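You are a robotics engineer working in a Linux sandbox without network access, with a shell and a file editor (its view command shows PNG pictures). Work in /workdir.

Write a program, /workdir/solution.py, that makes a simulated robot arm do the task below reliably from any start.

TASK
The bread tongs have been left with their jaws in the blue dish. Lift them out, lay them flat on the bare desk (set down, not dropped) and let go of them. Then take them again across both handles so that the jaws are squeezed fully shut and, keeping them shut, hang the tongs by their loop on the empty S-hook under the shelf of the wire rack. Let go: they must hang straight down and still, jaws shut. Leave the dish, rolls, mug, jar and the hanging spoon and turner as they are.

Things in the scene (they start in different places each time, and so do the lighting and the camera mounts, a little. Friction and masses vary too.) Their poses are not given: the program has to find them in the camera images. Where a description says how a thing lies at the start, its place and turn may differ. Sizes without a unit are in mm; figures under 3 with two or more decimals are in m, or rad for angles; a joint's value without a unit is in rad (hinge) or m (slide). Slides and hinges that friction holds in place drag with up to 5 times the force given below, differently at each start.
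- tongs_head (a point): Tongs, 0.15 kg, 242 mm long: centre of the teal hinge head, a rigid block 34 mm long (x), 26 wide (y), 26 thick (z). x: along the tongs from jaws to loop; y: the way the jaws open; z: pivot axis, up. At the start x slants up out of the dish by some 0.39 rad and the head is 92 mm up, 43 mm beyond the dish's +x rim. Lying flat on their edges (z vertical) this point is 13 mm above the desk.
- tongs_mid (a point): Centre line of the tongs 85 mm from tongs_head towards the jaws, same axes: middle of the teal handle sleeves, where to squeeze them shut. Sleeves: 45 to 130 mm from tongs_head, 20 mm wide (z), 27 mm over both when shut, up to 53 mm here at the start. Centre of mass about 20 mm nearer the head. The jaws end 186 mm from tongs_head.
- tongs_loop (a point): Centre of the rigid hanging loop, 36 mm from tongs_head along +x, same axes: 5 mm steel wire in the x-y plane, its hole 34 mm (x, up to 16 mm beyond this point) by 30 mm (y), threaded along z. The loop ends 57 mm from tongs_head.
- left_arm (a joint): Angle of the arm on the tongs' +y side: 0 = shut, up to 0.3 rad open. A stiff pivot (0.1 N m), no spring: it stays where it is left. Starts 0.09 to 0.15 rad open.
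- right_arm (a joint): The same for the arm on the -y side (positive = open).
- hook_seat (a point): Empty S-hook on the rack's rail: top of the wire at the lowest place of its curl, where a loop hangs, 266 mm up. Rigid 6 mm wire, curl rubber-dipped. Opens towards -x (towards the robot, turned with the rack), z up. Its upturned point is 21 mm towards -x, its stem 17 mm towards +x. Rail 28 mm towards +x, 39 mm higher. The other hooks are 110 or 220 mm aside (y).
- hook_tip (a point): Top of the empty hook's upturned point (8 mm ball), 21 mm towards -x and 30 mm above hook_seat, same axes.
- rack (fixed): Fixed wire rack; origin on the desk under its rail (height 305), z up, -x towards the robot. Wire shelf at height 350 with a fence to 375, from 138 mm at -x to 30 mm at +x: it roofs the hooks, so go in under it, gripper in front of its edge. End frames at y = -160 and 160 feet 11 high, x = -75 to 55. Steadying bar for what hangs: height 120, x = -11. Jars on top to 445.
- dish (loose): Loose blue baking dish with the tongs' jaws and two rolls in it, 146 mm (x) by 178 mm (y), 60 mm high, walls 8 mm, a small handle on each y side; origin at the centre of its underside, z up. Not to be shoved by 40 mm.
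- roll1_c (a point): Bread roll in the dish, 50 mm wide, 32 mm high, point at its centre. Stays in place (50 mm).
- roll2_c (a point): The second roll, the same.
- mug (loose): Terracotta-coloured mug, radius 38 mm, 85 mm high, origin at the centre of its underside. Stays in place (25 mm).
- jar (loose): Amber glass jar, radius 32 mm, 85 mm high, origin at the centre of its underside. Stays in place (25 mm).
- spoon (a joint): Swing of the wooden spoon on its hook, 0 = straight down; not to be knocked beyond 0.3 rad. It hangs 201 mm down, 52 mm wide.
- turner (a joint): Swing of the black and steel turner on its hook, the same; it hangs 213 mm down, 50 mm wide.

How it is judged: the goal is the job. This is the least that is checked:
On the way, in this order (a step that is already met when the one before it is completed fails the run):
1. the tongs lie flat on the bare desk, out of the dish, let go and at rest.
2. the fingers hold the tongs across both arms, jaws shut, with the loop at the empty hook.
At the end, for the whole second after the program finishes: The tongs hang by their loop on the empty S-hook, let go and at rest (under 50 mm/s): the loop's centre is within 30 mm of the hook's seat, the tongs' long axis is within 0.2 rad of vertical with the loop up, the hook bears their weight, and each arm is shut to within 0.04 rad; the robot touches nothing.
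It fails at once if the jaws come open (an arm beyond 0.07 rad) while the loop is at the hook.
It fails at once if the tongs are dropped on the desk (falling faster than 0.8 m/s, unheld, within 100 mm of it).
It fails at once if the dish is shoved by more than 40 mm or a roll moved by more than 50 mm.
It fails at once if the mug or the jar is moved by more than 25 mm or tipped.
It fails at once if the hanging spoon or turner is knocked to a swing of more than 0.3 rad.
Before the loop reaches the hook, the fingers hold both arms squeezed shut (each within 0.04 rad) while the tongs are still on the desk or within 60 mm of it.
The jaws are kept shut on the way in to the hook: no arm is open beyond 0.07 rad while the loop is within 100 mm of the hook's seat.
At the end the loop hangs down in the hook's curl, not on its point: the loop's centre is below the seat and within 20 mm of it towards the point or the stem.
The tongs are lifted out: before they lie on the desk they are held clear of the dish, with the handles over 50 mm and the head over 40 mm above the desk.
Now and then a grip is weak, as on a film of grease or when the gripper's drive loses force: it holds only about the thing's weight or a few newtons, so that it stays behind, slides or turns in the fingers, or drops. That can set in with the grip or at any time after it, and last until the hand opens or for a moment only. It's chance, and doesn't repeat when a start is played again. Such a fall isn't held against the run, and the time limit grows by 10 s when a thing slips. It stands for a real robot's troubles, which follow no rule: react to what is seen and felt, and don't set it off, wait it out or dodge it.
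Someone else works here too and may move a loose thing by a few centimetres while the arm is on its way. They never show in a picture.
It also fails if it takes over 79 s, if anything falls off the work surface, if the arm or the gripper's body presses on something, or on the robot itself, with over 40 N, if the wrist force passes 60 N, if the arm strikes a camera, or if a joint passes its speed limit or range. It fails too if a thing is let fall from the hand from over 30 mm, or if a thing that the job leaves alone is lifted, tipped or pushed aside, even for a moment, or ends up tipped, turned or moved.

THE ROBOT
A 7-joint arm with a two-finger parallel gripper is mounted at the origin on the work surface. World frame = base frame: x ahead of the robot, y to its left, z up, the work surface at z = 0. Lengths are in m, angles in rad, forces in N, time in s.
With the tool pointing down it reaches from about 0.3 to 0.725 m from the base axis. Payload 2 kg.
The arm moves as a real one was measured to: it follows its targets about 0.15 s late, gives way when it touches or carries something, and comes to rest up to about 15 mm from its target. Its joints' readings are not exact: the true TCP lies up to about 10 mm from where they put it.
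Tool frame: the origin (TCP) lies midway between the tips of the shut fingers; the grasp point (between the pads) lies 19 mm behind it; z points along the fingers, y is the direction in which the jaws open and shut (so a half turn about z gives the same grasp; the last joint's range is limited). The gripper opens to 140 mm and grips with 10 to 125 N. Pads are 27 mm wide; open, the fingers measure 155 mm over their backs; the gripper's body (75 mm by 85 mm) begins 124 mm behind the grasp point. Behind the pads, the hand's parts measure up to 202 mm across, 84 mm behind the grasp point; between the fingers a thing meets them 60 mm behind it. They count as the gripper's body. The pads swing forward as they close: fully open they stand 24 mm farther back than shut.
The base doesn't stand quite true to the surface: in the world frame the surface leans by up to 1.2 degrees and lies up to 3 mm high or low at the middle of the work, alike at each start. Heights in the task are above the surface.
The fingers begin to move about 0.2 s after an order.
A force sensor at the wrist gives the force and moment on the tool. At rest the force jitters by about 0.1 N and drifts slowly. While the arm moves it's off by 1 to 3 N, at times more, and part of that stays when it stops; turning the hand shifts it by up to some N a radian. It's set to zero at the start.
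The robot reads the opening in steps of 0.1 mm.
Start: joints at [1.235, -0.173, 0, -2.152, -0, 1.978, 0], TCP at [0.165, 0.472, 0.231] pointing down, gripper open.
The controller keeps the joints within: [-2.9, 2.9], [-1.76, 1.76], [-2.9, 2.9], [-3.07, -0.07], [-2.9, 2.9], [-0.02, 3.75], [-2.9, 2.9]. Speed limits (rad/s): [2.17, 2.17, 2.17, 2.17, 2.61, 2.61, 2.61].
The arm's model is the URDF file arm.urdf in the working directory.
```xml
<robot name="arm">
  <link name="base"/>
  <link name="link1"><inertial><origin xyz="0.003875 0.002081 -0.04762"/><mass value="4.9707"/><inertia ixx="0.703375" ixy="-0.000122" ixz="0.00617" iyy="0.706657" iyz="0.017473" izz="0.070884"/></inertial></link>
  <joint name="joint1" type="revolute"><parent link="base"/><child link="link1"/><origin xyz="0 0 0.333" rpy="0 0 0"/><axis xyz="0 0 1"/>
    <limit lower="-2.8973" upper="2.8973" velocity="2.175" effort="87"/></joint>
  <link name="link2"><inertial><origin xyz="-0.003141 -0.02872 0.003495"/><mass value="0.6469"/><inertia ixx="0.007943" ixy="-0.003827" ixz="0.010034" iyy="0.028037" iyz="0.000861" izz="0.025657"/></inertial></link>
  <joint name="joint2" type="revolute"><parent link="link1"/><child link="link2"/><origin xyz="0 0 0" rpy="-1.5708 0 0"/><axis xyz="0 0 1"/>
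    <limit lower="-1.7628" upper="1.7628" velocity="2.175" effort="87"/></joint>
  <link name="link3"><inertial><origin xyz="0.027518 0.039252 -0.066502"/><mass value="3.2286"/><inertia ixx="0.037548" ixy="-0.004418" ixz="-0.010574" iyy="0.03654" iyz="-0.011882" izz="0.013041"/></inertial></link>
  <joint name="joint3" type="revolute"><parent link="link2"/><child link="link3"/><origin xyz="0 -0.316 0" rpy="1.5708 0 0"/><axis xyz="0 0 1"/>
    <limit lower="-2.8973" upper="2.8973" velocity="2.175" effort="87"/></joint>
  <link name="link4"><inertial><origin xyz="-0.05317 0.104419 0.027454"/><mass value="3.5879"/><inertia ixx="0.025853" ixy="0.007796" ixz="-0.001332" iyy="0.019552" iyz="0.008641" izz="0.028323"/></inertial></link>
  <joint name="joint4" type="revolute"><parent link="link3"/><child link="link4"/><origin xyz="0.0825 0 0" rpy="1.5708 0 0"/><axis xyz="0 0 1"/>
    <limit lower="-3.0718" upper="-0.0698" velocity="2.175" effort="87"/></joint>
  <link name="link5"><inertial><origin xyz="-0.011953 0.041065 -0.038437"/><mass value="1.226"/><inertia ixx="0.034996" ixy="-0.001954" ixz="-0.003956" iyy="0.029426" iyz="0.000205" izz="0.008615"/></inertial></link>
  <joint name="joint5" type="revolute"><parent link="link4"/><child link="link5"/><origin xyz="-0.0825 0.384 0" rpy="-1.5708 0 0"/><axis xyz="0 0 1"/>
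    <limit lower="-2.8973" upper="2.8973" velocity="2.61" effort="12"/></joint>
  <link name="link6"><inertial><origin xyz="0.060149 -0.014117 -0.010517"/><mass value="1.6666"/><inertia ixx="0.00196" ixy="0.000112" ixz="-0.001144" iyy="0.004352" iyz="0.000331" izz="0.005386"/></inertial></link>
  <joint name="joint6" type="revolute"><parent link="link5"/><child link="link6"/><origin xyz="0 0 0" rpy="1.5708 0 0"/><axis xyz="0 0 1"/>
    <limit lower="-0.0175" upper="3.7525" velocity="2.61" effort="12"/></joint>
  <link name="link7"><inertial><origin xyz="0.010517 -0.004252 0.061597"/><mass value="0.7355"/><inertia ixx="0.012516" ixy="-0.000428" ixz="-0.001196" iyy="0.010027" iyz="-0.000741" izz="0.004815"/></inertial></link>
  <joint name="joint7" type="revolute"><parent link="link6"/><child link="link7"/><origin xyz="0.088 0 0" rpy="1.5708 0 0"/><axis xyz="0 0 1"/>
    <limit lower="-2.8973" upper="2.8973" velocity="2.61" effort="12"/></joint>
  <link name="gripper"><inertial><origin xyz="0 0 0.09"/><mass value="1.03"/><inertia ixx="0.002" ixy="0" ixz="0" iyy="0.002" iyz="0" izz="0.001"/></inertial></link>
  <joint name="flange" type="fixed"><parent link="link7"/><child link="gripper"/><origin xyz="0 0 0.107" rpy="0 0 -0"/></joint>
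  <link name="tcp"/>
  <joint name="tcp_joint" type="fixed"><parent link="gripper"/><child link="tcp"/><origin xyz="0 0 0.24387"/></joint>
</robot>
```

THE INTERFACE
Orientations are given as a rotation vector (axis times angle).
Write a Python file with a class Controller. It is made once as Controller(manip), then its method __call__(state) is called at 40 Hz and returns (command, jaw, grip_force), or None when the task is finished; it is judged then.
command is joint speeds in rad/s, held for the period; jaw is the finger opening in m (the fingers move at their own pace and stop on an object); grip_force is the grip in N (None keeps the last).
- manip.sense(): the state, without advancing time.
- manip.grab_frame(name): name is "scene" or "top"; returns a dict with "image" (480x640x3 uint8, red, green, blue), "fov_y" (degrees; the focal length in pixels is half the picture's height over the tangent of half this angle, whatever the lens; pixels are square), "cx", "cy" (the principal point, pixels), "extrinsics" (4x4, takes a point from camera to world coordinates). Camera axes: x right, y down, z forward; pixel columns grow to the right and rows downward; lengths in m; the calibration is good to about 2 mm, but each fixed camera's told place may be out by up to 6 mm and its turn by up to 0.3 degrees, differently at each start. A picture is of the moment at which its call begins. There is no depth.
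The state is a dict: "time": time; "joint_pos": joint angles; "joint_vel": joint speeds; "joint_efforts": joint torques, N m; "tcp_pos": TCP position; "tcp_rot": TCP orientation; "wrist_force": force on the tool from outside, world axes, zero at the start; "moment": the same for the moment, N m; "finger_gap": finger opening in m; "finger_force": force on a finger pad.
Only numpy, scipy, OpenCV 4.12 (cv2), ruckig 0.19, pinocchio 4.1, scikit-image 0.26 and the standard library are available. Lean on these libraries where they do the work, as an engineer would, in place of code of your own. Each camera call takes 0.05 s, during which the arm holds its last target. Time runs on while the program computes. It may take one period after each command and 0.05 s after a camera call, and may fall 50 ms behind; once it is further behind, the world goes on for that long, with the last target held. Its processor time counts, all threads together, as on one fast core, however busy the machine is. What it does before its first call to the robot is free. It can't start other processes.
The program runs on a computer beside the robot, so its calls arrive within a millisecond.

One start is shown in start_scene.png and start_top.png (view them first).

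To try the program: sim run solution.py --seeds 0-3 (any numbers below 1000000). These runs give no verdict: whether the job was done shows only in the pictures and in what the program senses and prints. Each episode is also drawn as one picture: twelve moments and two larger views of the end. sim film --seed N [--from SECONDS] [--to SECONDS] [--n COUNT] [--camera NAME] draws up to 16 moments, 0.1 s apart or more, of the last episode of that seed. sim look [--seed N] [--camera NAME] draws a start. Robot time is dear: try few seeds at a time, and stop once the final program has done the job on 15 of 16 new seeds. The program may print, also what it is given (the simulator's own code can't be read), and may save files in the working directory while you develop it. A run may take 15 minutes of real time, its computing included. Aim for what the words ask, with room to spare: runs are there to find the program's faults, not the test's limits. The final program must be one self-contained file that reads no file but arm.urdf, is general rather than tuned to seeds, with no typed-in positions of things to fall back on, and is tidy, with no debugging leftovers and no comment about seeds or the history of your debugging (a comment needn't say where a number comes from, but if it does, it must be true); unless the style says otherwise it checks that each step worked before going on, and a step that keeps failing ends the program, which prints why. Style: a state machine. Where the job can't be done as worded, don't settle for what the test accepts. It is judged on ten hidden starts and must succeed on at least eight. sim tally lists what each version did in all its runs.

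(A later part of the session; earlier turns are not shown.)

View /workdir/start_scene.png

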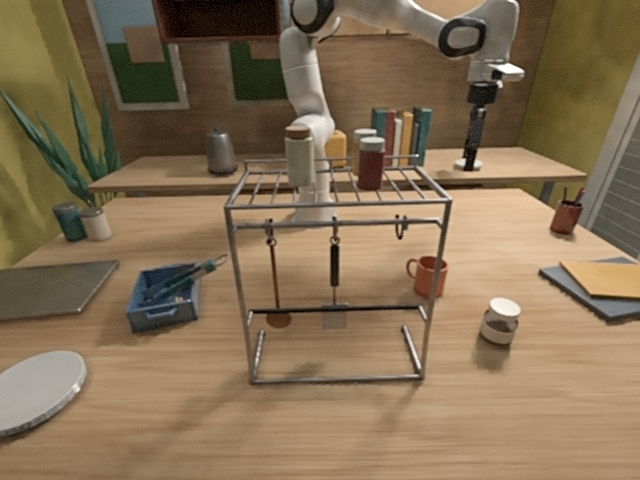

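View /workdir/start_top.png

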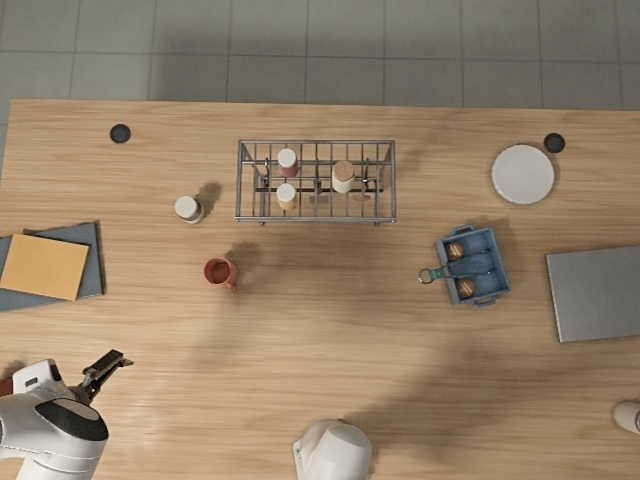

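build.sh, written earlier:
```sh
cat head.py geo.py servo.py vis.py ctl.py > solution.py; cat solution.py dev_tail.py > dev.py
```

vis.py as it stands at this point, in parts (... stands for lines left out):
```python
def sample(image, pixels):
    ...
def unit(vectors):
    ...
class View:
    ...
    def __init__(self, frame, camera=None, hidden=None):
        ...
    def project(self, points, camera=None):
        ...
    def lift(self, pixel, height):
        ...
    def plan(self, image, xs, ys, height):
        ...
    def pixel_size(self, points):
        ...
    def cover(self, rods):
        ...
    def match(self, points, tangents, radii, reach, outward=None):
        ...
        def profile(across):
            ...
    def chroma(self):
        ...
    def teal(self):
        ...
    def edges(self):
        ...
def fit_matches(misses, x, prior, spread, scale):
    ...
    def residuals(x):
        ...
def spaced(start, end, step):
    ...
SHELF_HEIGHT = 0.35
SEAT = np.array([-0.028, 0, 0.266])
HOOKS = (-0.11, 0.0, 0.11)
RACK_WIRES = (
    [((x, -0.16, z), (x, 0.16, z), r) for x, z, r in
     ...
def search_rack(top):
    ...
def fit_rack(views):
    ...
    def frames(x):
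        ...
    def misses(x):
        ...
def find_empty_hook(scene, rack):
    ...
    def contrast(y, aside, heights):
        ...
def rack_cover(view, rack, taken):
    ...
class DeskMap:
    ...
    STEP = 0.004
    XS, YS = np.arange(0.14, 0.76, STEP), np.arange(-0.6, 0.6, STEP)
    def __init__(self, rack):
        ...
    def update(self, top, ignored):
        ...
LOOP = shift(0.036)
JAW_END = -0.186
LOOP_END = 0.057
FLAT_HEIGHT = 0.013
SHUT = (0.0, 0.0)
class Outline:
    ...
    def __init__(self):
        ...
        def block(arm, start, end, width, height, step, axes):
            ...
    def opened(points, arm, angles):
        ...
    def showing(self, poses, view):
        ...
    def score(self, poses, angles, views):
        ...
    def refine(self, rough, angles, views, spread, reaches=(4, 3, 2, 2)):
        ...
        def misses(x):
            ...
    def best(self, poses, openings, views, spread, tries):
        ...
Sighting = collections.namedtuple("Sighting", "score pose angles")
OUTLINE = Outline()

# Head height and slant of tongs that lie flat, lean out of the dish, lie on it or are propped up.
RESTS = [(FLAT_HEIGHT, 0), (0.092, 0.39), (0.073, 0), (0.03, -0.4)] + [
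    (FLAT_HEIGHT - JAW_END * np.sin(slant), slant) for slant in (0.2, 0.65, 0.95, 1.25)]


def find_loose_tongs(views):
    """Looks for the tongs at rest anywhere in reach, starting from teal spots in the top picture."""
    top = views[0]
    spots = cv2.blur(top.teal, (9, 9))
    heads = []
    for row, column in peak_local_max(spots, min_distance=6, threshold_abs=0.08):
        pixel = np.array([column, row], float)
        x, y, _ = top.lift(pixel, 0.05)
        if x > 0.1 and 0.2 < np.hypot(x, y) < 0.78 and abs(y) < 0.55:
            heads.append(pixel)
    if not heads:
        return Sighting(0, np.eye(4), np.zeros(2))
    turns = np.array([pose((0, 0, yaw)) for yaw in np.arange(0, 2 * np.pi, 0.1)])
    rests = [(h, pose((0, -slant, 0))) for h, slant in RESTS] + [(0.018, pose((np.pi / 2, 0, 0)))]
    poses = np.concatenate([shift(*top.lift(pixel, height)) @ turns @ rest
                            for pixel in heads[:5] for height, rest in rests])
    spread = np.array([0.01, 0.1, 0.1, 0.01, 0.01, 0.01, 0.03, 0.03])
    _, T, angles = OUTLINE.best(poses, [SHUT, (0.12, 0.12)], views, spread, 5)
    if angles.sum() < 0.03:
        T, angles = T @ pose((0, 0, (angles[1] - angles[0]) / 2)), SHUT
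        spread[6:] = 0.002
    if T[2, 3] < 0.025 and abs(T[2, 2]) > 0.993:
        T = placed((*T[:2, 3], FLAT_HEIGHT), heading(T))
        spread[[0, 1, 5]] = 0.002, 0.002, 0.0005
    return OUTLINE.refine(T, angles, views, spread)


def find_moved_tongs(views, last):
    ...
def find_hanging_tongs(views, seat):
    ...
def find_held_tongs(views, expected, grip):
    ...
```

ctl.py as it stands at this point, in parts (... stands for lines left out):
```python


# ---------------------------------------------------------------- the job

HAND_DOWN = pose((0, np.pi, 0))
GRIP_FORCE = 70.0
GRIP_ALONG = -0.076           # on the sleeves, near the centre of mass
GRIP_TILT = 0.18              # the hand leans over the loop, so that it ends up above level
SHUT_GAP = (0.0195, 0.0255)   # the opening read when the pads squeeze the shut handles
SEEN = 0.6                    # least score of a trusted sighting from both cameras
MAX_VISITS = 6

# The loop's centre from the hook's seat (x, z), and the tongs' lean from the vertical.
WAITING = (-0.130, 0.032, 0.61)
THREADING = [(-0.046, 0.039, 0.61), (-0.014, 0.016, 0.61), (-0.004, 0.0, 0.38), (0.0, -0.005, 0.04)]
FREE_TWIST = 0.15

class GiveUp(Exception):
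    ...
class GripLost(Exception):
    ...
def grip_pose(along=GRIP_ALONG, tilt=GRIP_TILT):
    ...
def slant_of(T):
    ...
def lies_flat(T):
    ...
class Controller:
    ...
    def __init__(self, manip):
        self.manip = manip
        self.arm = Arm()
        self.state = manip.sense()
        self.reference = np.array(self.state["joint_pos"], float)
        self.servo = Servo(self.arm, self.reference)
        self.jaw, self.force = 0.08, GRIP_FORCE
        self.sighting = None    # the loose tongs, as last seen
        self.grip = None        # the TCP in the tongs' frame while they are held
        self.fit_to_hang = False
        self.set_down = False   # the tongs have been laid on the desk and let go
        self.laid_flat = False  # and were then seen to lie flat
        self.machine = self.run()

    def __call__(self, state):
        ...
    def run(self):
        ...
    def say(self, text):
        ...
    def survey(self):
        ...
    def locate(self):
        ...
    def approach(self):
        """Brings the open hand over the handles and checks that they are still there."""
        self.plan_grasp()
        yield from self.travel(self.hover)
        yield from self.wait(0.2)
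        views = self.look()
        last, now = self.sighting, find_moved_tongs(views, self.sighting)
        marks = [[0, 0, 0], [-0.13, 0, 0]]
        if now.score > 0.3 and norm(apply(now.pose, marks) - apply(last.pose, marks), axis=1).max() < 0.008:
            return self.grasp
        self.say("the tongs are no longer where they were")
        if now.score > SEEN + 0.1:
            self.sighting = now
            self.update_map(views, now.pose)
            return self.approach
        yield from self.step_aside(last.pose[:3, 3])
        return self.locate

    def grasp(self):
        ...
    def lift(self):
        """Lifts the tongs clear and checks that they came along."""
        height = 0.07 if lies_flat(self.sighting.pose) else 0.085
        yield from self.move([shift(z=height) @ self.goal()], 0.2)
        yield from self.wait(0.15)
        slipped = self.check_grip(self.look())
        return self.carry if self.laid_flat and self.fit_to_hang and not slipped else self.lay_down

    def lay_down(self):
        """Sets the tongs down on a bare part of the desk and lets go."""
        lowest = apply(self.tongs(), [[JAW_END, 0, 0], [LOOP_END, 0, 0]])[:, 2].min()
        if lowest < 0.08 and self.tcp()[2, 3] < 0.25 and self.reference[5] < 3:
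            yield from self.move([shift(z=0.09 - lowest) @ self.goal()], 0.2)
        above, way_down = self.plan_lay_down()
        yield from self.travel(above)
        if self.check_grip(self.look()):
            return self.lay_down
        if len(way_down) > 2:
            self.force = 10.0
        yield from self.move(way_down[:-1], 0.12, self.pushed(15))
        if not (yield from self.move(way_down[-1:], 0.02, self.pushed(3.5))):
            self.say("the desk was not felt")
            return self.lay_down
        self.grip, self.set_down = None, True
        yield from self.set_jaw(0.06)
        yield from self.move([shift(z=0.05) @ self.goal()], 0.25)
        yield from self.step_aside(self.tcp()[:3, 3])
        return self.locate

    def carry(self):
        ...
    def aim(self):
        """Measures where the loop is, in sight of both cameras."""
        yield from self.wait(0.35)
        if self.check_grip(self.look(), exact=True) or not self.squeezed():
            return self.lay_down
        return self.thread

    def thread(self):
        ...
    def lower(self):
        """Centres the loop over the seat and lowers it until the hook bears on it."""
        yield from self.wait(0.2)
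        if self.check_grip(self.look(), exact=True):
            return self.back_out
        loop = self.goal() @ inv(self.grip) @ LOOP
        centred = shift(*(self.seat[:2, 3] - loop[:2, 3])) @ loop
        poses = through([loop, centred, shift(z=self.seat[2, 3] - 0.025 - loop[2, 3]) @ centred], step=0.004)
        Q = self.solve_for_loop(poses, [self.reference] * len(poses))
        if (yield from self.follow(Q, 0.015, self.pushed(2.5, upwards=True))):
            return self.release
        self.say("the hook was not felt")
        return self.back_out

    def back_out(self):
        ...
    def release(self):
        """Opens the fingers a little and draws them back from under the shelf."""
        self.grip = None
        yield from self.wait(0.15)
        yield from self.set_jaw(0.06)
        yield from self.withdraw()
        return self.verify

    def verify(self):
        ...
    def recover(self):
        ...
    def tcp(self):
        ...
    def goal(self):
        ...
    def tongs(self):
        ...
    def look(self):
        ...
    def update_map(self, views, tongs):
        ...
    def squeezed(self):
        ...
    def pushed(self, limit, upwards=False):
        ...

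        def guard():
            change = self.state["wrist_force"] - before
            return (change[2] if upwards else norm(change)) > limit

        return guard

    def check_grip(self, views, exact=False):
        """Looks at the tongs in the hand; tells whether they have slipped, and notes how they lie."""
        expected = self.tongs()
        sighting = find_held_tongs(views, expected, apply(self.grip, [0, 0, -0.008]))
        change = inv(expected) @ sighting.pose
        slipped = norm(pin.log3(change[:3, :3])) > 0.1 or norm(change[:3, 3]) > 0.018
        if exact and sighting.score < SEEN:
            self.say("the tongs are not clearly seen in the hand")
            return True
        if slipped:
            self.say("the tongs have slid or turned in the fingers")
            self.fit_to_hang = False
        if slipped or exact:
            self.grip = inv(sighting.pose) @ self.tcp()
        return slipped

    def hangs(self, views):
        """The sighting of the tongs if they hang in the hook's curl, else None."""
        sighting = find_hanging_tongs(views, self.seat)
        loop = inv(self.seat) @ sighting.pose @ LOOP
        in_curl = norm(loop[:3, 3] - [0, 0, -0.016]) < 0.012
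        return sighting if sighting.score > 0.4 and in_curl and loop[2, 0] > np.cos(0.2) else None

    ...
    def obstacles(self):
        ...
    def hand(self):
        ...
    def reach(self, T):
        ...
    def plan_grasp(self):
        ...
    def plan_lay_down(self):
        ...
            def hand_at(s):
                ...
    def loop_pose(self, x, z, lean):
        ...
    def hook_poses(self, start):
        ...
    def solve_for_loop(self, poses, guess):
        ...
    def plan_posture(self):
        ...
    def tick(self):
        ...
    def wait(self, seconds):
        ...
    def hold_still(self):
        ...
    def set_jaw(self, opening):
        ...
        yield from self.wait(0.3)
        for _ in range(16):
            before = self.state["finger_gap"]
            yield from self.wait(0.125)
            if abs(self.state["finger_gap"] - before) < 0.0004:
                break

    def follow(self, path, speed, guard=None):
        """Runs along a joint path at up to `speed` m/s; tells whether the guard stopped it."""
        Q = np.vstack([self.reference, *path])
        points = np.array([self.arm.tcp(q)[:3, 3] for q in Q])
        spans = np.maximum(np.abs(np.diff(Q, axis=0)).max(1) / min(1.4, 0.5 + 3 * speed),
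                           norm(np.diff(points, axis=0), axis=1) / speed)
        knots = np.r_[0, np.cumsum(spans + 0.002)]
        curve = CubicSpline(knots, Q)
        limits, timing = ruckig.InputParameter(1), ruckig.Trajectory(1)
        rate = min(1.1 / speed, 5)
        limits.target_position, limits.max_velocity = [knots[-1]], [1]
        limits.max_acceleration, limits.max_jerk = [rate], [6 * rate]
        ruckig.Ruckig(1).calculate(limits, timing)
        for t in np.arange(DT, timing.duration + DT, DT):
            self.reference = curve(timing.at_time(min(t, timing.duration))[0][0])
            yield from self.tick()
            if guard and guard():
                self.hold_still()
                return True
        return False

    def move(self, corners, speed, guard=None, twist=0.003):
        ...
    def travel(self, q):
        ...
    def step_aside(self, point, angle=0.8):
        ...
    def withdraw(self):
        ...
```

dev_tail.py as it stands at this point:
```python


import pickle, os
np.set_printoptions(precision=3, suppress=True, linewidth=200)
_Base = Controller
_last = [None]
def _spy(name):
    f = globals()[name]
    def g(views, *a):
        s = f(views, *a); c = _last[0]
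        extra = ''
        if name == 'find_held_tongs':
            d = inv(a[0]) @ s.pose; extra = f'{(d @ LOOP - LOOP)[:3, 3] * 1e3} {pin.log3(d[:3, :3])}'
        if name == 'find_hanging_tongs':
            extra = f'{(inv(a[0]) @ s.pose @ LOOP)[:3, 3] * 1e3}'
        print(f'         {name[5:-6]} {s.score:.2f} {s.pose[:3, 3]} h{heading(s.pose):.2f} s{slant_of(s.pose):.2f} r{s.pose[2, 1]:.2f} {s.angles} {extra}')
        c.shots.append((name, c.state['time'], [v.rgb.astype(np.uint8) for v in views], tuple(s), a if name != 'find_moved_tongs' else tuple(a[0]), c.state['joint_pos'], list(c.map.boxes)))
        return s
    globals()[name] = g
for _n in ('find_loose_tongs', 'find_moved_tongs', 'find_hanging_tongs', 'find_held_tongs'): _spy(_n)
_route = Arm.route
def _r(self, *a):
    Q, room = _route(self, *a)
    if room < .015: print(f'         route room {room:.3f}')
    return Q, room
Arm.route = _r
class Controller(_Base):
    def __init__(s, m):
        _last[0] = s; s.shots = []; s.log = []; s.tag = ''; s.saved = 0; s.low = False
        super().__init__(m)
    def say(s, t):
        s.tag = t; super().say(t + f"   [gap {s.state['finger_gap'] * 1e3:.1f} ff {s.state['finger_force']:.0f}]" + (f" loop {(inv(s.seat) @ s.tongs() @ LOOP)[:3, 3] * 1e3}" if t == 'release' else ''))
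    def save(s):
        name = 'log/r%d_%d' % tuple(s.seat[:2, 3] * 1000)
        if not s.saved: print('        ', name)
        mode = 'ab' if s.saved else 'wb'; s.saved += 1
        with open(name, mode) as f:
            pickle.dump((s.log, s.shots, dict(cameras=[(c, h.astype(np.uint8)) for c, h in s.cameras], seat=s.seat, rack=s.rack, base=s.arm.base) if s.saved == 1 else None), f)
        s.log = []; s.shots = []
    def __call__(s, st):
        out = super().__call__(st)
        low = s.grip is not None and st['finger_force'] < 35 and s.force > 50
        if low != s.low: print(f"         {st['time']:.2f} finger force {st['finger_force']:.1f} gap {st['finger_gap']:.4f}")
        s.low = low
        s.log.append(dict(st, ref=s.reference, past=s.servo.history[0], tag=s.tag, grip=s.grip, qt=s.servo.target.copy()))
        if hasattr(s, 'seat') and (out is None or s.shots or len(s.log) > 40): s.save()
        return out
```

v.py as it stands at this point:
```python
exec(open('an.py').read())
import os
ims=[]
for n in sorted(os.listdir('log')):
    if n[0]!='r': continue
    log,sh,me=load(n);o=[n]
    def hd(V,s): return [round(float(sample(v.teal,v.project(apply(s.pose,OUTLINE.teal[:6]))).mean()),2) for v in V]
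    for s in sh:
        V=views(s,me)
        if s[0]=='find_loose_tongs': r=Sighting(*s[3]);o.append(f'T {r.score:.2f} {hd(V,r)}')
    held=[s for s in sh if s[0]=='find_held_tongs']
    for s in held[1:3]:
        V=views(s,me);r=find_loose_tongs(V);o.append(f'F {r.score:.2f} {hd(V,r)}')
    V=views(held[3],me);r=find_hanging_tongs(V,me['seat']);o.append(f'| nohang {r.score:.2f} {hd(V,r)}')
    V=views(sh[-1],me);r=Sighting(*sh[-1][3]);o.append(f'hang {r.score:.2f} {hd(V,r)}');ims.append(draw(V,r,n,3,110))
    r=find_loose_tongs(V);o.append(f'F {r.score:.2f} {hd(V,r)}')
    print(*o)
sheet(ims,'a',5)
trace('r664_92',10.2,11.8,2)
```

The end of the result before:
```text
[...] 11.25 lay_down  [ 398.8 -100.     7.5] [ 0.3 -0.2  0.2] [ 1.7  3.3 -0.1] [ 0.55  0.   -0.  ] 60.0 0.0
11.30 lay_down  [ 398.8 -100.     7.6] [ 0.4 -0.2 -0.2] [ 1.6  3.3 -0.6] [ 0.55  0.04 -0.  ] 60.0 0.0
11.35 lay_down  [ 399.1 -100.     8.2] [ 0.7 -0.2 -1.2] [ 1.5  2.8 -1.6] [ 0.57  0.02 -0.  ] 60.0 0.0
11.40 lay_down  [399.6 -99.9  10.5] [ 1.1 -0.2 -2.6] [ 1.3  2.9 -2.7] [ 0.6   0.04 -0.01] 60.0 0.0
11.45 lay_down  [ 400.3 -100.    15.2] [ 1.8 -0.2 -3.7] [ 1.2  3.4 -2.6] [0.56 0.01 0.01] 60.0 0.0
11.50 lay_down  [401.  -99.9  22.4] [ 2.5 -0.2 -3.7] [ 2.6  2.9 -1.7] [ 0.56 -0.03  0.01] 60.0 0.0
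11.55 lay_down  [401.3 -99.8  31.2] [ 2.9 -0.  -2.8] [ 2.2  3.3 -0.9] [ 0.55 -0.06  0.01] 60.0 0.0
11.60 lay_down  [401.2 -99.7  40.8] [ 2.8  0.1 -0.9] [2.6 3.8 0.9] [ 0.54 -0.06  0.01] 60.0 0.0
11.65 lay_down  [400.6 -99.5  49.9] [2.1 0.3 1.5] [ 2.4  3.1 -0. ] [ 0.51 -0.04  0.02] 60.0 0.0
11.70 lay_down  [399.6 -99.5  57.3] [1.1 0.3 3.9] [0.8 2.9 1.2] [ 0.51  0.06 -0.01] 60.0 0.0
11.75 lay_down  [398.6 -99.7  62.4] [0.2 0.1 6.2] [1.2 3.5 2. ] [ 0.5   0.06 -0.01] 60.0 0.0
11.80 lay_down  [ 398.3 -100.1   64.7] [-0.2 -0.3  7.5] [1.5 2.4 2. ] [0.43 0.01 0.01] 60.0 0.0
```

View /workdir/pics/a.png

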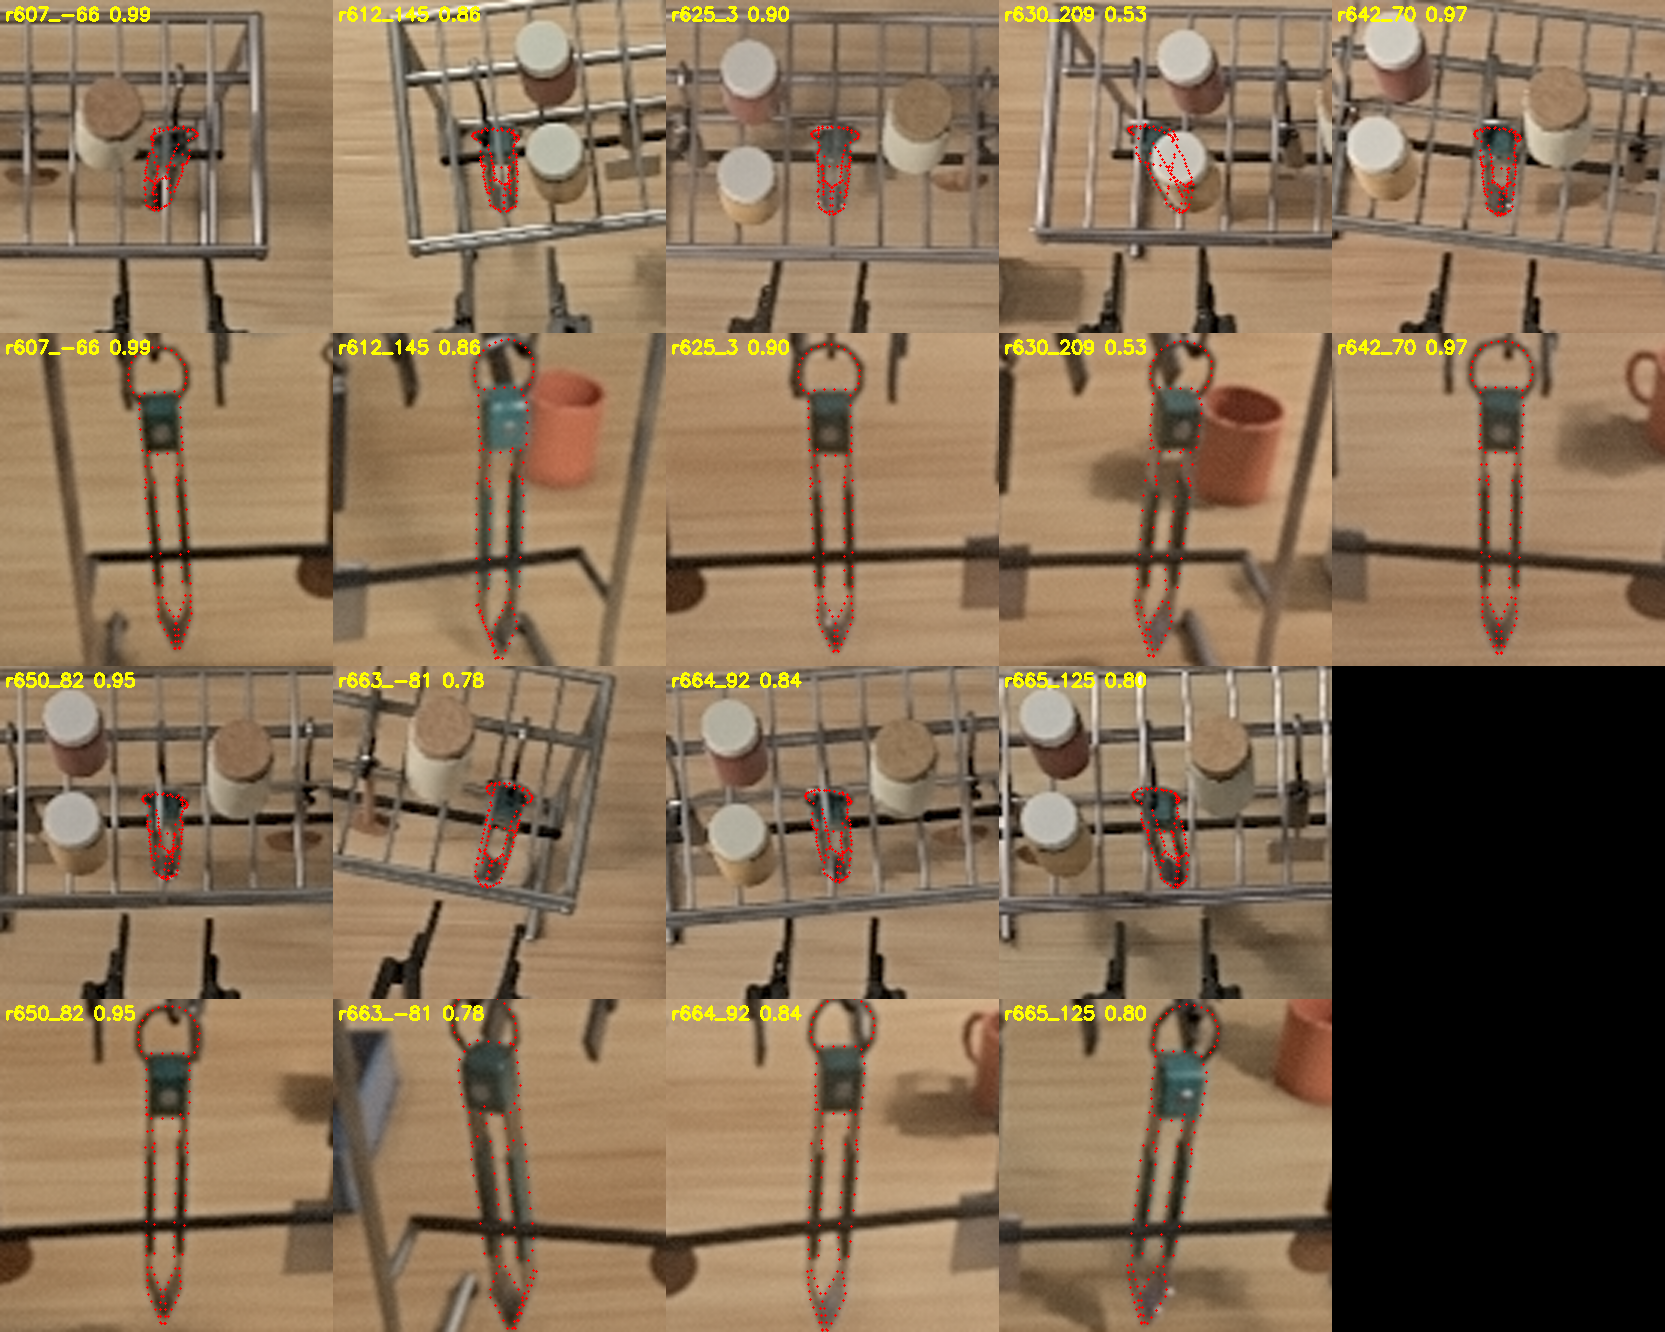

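```bash
cd /workdir; python - <<'E'
s=open('vis.py').read()
s=s.replace("def find_loose_tongs(views):","def find_loose_tongs(views, boxes):")
s=s.replace('''    spread = np.array([0.01, 0.1, 0.1, 0.01, 0.01, 0.01, 0.03, 0.03])
''','''    poses = poses[box_distance(poses[:, :3, 3], boxes) > 0]
    spread = np.array([0.01, 0.1, 0.1, 0.01, 0.01, 0.01, 0.03, 0.03])
''')
open('vis.py','w').write(s)
s=open('ctl.py').read()
s=s.replace("find_loose_tongs(views)","find_loose_tongs(views, self.fixtures + self.map.boxes)")
s=s.replace('''SEEN = 0.6                    # least score of a trusted sighting from both cameras
''','''SEEN = 0.55                   # least score of a trusted sighting in open view
GLIMPSED = 0.3                # the same where the hand or the rack hides much of the tongs
''')
s=s.replace("now.score > 0.3 and","now.score > GLIMPSED and").replace("sighting.score > 0.4 and","sighting.score > GLIMPSED and").replace("SEEN + 0.1:","SEEN + 0.15:")
s=s.replace('''        slipped = self.check_grip(self.look())
        return self.carry if self.laid_flat and self.fit_to_hang and not slipped else self.lay_down
''','''        if self.check_grip(self.look()):
            lowest = apply(self.tongs(), [[JAW_END, 0, 0], [LOOP_END, 0, 0]])[:, 2].min()
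            yield from self.move([shift(z=max(0.09 - lowest, 0.005)) @ self.goal()], 0.2)
        return self.carry if self.laid_flat and self.fit_to_hang else self.lay_down
''')
a=s.index("        lowest = apply(self.tongs(), [[JAW_END, 0, 0], [LOOP_END, 0, 0]])[:, 2].min()\n        if lowest");b=s.index("        above, way_down = self")
s=s[:a]+s[b:]
s=s.replace('''        self.grip, self.set_down = None, True
        yield from self.set_jaw(0.06)
''','''        self.set_down = True
        yield from self.let_go()
''').replace('''        self.grip = None
        yield from self.wait(0.15)
        yield from self.set_jaw(0.06)
''','''        yield from self.let_go()
''').replace('''    def follow(self''','''    def let_go(self):
        """Eases the grip first, so that the tongs do not spring away."""
        self.grip, self.force = None, LIGHT_FORCE
        yield from self.wait(0.2)
        yield from self.set_jaw(0.06)

    def follow(self''').replace("self.force = 10.0","self.force = LIGHT_FORCE").replace("GRIP_FORCE = 70.0","GRIP_FORCE = 70.0\nLIGHT_FORCE = 10.0")
s=s.replace("way_down[-1:], 0.02,","way_down[-1:], 0.015,")
s=s.replace("if self.check_grip(self.look(), exact=True) or not","if self.check_grip(self.look(), measure=SEEN) or not").replace("if self.check_grip(self.look(), exact=True):","if self.check_grip(self.look(), measure=GLIMPSED):")
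s=s.replace("def check_grip(self, views, exact=False):","def check_grip(self, views, measure=None):").replace("if exact and sighting.score < SEEN:","if measure and sighting.score < measure:").replace("if slipped or exact:","if slipped or measure:")
s=s.replace('''"""Looks at the tongs in the hand; tells whether they have slipped, and notes how they lie."""''','''"""Looks at the tongs in the hand; tells whether they have slipped, and notes how they lie.

        With `measure`, a least score, the grip is corrected even if they have not.
        """''')
open('ctl.py','w').write(s)
E
sed -i 's/find_loose_tongs(V)/find_loose_tongs(V,[box(np.eye(4),(-.1,-.08,0),(.07,.08,.41))])/' tv.py
cat > brief.py <<'E'
import sys,re
txt=sys.stdin.read();open('last.txt','w').write(txt)
N='survey locate approach grasp lift lay_down locate approach grasp lift carry aim thread lower release verify done:'.split()
for b in re.split(r'(?m)^(?=seed \d+: )',txt):
    if not b.strip(): continue
    st=re.findall(r'(?m)^ +[\d.]+ s  (\S+)',b);L=[l for l in b.split('\n') if 'drawn' not in l]
    if st==N and ': ran' in L[0] and 'finger force' not in b:
        h=[l for l in L if ' held ' in l];f=lambda l:re.findall(r'\[[^\]]*\]',l)
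        print(L[0][:26],L[1].split(': ',2)[-1][30:] and L[1][L[1].index('{'):],re.search(r'log/\S+',b)[0],'scores',*re.findall(r'(?:loose|held|hanging) ([\d.]+)',b),'\n     aim',f(h[-2])[2],'lower',f(h[-1])[2],'seat',f([l for l in L if 'release' in l][0])[-1],'hang',*[l.split(']',1)[1] for l in L if 'hanging' in l][-1:],*re.findall(r'room \S+',b))
    else: print('\n'.join(L))
E
sh build.sh; sim run dev.py --seeds 9-20 | python brief.py
```

```text
seed 9: ran (19.39 s, 2.32 s of it while the program computed)
  peaks (forces smoothed over 0.04 s; joint_speed as a share of its limit): {'wrist_N': 7.38, 'joint_speed': 0.66}
  printed:
      0.0 s  survey   [gap 140.0 ff 0]
      0.0 s  locate   [gap 140.0 ff 0]
             loose 0.92 [ 0.449 -0.268  0.087] h1.53 s0.41 r-0.01 [0.128 0.114] 
      0.3 s  approach   [gap 121.9 ff 0]
             log/r624_168
             moved 0.17 [ 0.426 -0.333  0.085] h1.52 s0.41 r-0.01 [0.128 0.113] 
      3.5 s  the tongs are no longer where they were   [gap 78.9 ff 0]
      5.6 s  locate   [gap 78.9 ff 0]
             loose 0.77 [ 0.476 -0.415  0.086] h1.30 s0.41 r-0.00 [0.124 0.11 ] 
      5.6 s  approach   [gap 78.9 ff 0]
             moved 0.20 [ 0.443 -0.477  0.085] h1.22 s0.41 r-0.00 [0.123 0.109] 
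      8.2 s  the tongs are no longer where they were   [gap 78.4 ff 0]
     10.4 s  locate   [gap 78.4 ff 0]
             loose 0.30 [ 0.407 -0.513  0.091] h2.58 s0.39 r0.01 [-0. -0.] 
     10.4 s  the tongs are not in sight   [gap 78.4 ff 0]
     12.4 s  locate   [gap 78.4 ff 0]
             loose 0.25 [ 0.401 -0.492  0.136] h2.26 s0.68 r0.03 [-0. -0.] 
     12.4 s  the tongs are not in sight   [gap 78.4 ff 0]
     14.3 s  locate   [gap 78.4 ff 0]
             loose 0.25 [ 0.402 -0.51   0.092] h2.41 s0.45 r-0.01 [-0. -0.] 
     14.3 s  the tongs are not in sight   [gap 78.4 ff 0]
     16.2 s  locate   [gap 78.4 ff 0]
             loose 0.30 [ 0.414 -0.516  0.092] h2.57 s0.44 r0.01 [0. 0.] 
     16.3 s  the tongs are not in sight   [gap 78.4 ff 0]
     18.1 s  stopped: the step 'locate' keeps failing   [gap 78.4 ff 0]

seed 10: ran (34.24 s, 3.5  log/r660_66 scores 0.89 0.80 0.47 0.74 0.52 0.82 0.69 0.90 0.89 
     aim [-4.46   2.451  0.394] lower [-3.252 -4.817  4.218] seat [ -0.355  -0.085 -15.703] hang  h-0.10 s1.54 r0.03 [-0.005 -0.013] [  1.537  -1.942 -16.08 ]
seed 11: ran (33.78 s, 3.1  log/r637_-115 scores 1.02 0.67 0.56 0.83 0.55 0.80 0.62 0.75 0.78 
     aim [ 1.56  -4.424  5.038] lower [-5.735 -5.316  3.061] seat [ -0.341  -0.177 -17.732] hang  h-0.25 s1.54 r0.02 [-0.016 -0.001] [  3.28   -0.746 -15.719]
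seed 12: ran (33.55 s, 2.8  log/r629_165 scores 0.94 0.80 0.52 0.90 0.54 0.85 0.60 0.79 0.79 
     aim [-8.111  3.412  0.923] lower [-3.479 -6.182  3.356] seat [ -0.194  -0.222 -15.357] hang  h-0.17 s1.56 r0.00 [-0.009 -0.013] [ -0.398  -0.385 -16.779]
seed 13: ran (34.41 s, 3.6  log/r675_162 scores 0.88 0.76 0.57 0.75 0.54 0.77 0.57 0.66 0.66 
     aim [-3.814  1.713  2.045] lower [-5.408 -3.898  6.678] seat [  0.408   0.745 -18.183] hang  h-0.24 s1.55 r-0.01 [-0.011 -0.01 ] [  1.534   1.636 -16.307]
seed 14: ran (34.58 s, 3.3  log/r623_0 scores 0.85 0.65 0.58 0.91 0.60 0.86 0.65 0.93 0.92 
     aim [-5.737  2.135  3.16 ] lower [ 1.869 -4.215  3.627] seat [ -0.211   0.439 -13.004] hang  h-0.07 s1.56 r0.01 [-0.014 -0.013] [ -0.415  -0.557 -17.19 ]
seed 15: ran (34.4 s, 3.65  log/r678_58 scores 0.75 0.67 0.51 0.83 0.36 0.76 0.69 0.84 0.88 
     aim [-7.523  1.061  1.221] lower [-1.283 -4.858  4.771] seat [  0.447   0.429 -15.491] hang  h-0.13 s1.55 r0.02 [-0.006 -0.01 ] [  1.989  -0.777 -15.533]
seed 16: ran (33.86 s, 3.1  log/r705_104 scores 0.93 0.65 0.59 1.00 0.61 0.78 0.64 0.90 0.86 
     aim [-6.957  0.224  1.036] lower [-2.061 -4.158  3.598] seat [  0.524   0.574 -15.196] hang  h-0.19 s1.55 r0.01 [-0.006 -0.006] [  1.912   0.25  -14.64 ]
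seed 17: ran (35.22 s, 3.9  log/r680_-50 scores 1.03 0.91 0.76 0.92 0.79 0.79 0.63 0.89 0.88 
     aim [-6.921  4.445  3.989] lower [-0.659 -3.692  1.286] seat [ -0.148  -0.445 -15.69 ] hang  h0.09 s1.55 r-0.01 [-0.012 -0.008] [ -1.525   0.191 -17.712]
seed 18: ran (47.19 s, 5.34 s of it while the program computed)
  peaks (forces smoothed over 0.04 s; joint_speed as a share of its limit): {'wrist_N': 14.29, 'joint_speed': 0.69}
  printed:
      0.0 s  survey   [gap 140.0 ff 0]
      0.0 s  locate   [gap 140.0 ff 0]
             loose 0.76 [ 0.408 -0.311  0.089] h1.26 s0.42 r-0.03 [0.155 0.106] 
      0.3 s  approach   [gap 121.9 ff 0]
             log/r637_-70
             moved 0.22 [ 0.395 -0.371  0.09 ] h1.03 s0.42 r-0.03 [0.156 0.107] 
      3.7 s  the tongs are no longer where they were   [gap 80.4 ff 0]
      5.8 s  locate   [gap 80.4 ff 0]
             loose 0.73 [ 0.413 -0.428  0.086] h1.05 s0.39 r-0.02 [0.146 0.114] 
      5.9 s  approach   [gap 80.4 ff 0]
             moved 0.76 [ 0.436 -0.44   0.085] h0.90 s0.39 r-0.02 [0.146 0.113] 
      8.4 s  the tongs are no longer where they were   [gap 80.1 ff 0]
      8.4 s  approach   [gap 80.1 ff 0]
             moved 0.76 [ 0.436 -0.44   0.085] h0.90 s0.40 r-0.02 [0.146 0.113] 
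      9.6 s  grasp   [gap 80.1 ff 0]
     10.9 s  the fingers met something on the way down   [gap 80.1 ff 2]
     13.3 s  locate   [gap 80.1 ff 0]
             loose 0.82 [ 0.435 -0.439  0.089] h0.90 s0.37 r-0.00 [0.138 0.127] 
     13.4 s  approach   [gap 80.1 ff 0]
             moved 0.78 [ 0.435 -0.438  0.09 ] h0.90 s0.37 r-0.00 [0.138 0.128] 
     15.7 s  grasp   [gap 80.6 ff 0]
     17.8 s  lift   [gap 23.0 ff 70]
             held 0.65 [ 0.432 -0.433  0.165] h0.88 s0.37 r0.01 [ 0.002 -0.001] [ -1.782   2.198 -10.424] [-0.001 -0.002 -0.008]
     18.7 s  lay_down   [gap 23.0 ff 68]
             held 0.58 [ 0.368 -0.121  0.046] h1.57 s-0.00 r-0.01 [-0.    -0.001] [-0.542  6.332 -8.395] [-0.     0.    -0.002]
     25.4 s  locate   [gap 60.0 ff 0]
             loose 0.90 [ 0.371 -0.124  0.013] h1.47 s0.00 r0.00 [-0. -0.] 
     25.4 s  approach   [gap 60.0 ff 0]
             moved 0.71 [ 0.371 -0.124  0.012] h1.46 s0.00 r0.00 [-0.002 -0.001] 
     27.4 s  grasp   [gap 62.0 ff 0]
     29.4 s  lift   [gap 23.2 ff 70]
             held 0.73 [ 0.366 -0.118  0.078] h1.46 s0.00 r0.01 [-0.001 -0.003] [ 3.714  2.731 -5.463] [-0.     0.    -0.005]
     30.3 s  carry   [gap 23.2 ff 68]
     33.7 s  aim   [gap 23.2 ff 68]
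             held 0.81 [ 0.481 -0.057  0.261] h-0.09 s0.96 r0.01 [ 0.    -0.003] [-8.651  4.029  0.651] [-0.     0.001 -0.01 ]
     34.1 s  thread   [gap 23.2 ff 68]
     39.4 s  lower   [gap 23.2 ff 68]
             held 0.71 [ 0.629 -0.077  0.222] h0.07 s1.54 r0.00 [-0.002 -0.003] [-3.043 -5.736  8.374] [ 0.    -0.001 -0.004]
     41.9 s  release   [gap 23.2 ff 68] loop [  0.346  -0.862 -16.618]
     44.2 s  verify   [gap 60.0 ff 0]
             hanging 0.81 [ 0.638 -0.069  0.214] h0.08 s1.54 r-0.02 [-0.01  -0.008] [  1.899   2.173 -15.774]
             hanging 0.85 [ 0.638 -0.069  0.214] h0.08 s1.54 r-0.02 [-0.012 -0.009] [  1.883   2.326 -16.075]
     45.9 s  done: the tongs hang on the hook   [gap 60.0 ff 0]

seed 19: ran (35.54 s, 4.0  log/r666_199 scores 1.00 0.87 0.54 0.96 0.70 0.74 0.55 0.67 0.70 0.68 
     aim [-12.514   0.187   1.364] lower [-1.116 -1.686  5.978] seat [  0.322   0.455 -16.211] hang  h-0.32 s1.56 r-0.01 [-0.017 -0.011] [  2.614   0.424 -15.124]
seed 20: ran (34.24 s, 3.2  log/r632_-19 scores 0.83 0.75 0.63 0.90 0.70 0.77 0.73 0.90 0.89 
     aim [ 3.044 -3.823 -0.351] lower [-2.405 -4.507  3.762] seat [ -0.101   0.212 -16.488] hang  h-0.05 s1.57 r-0.00 [-0.01 -0.02] [  0.268  -0.767 -18.098]
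```

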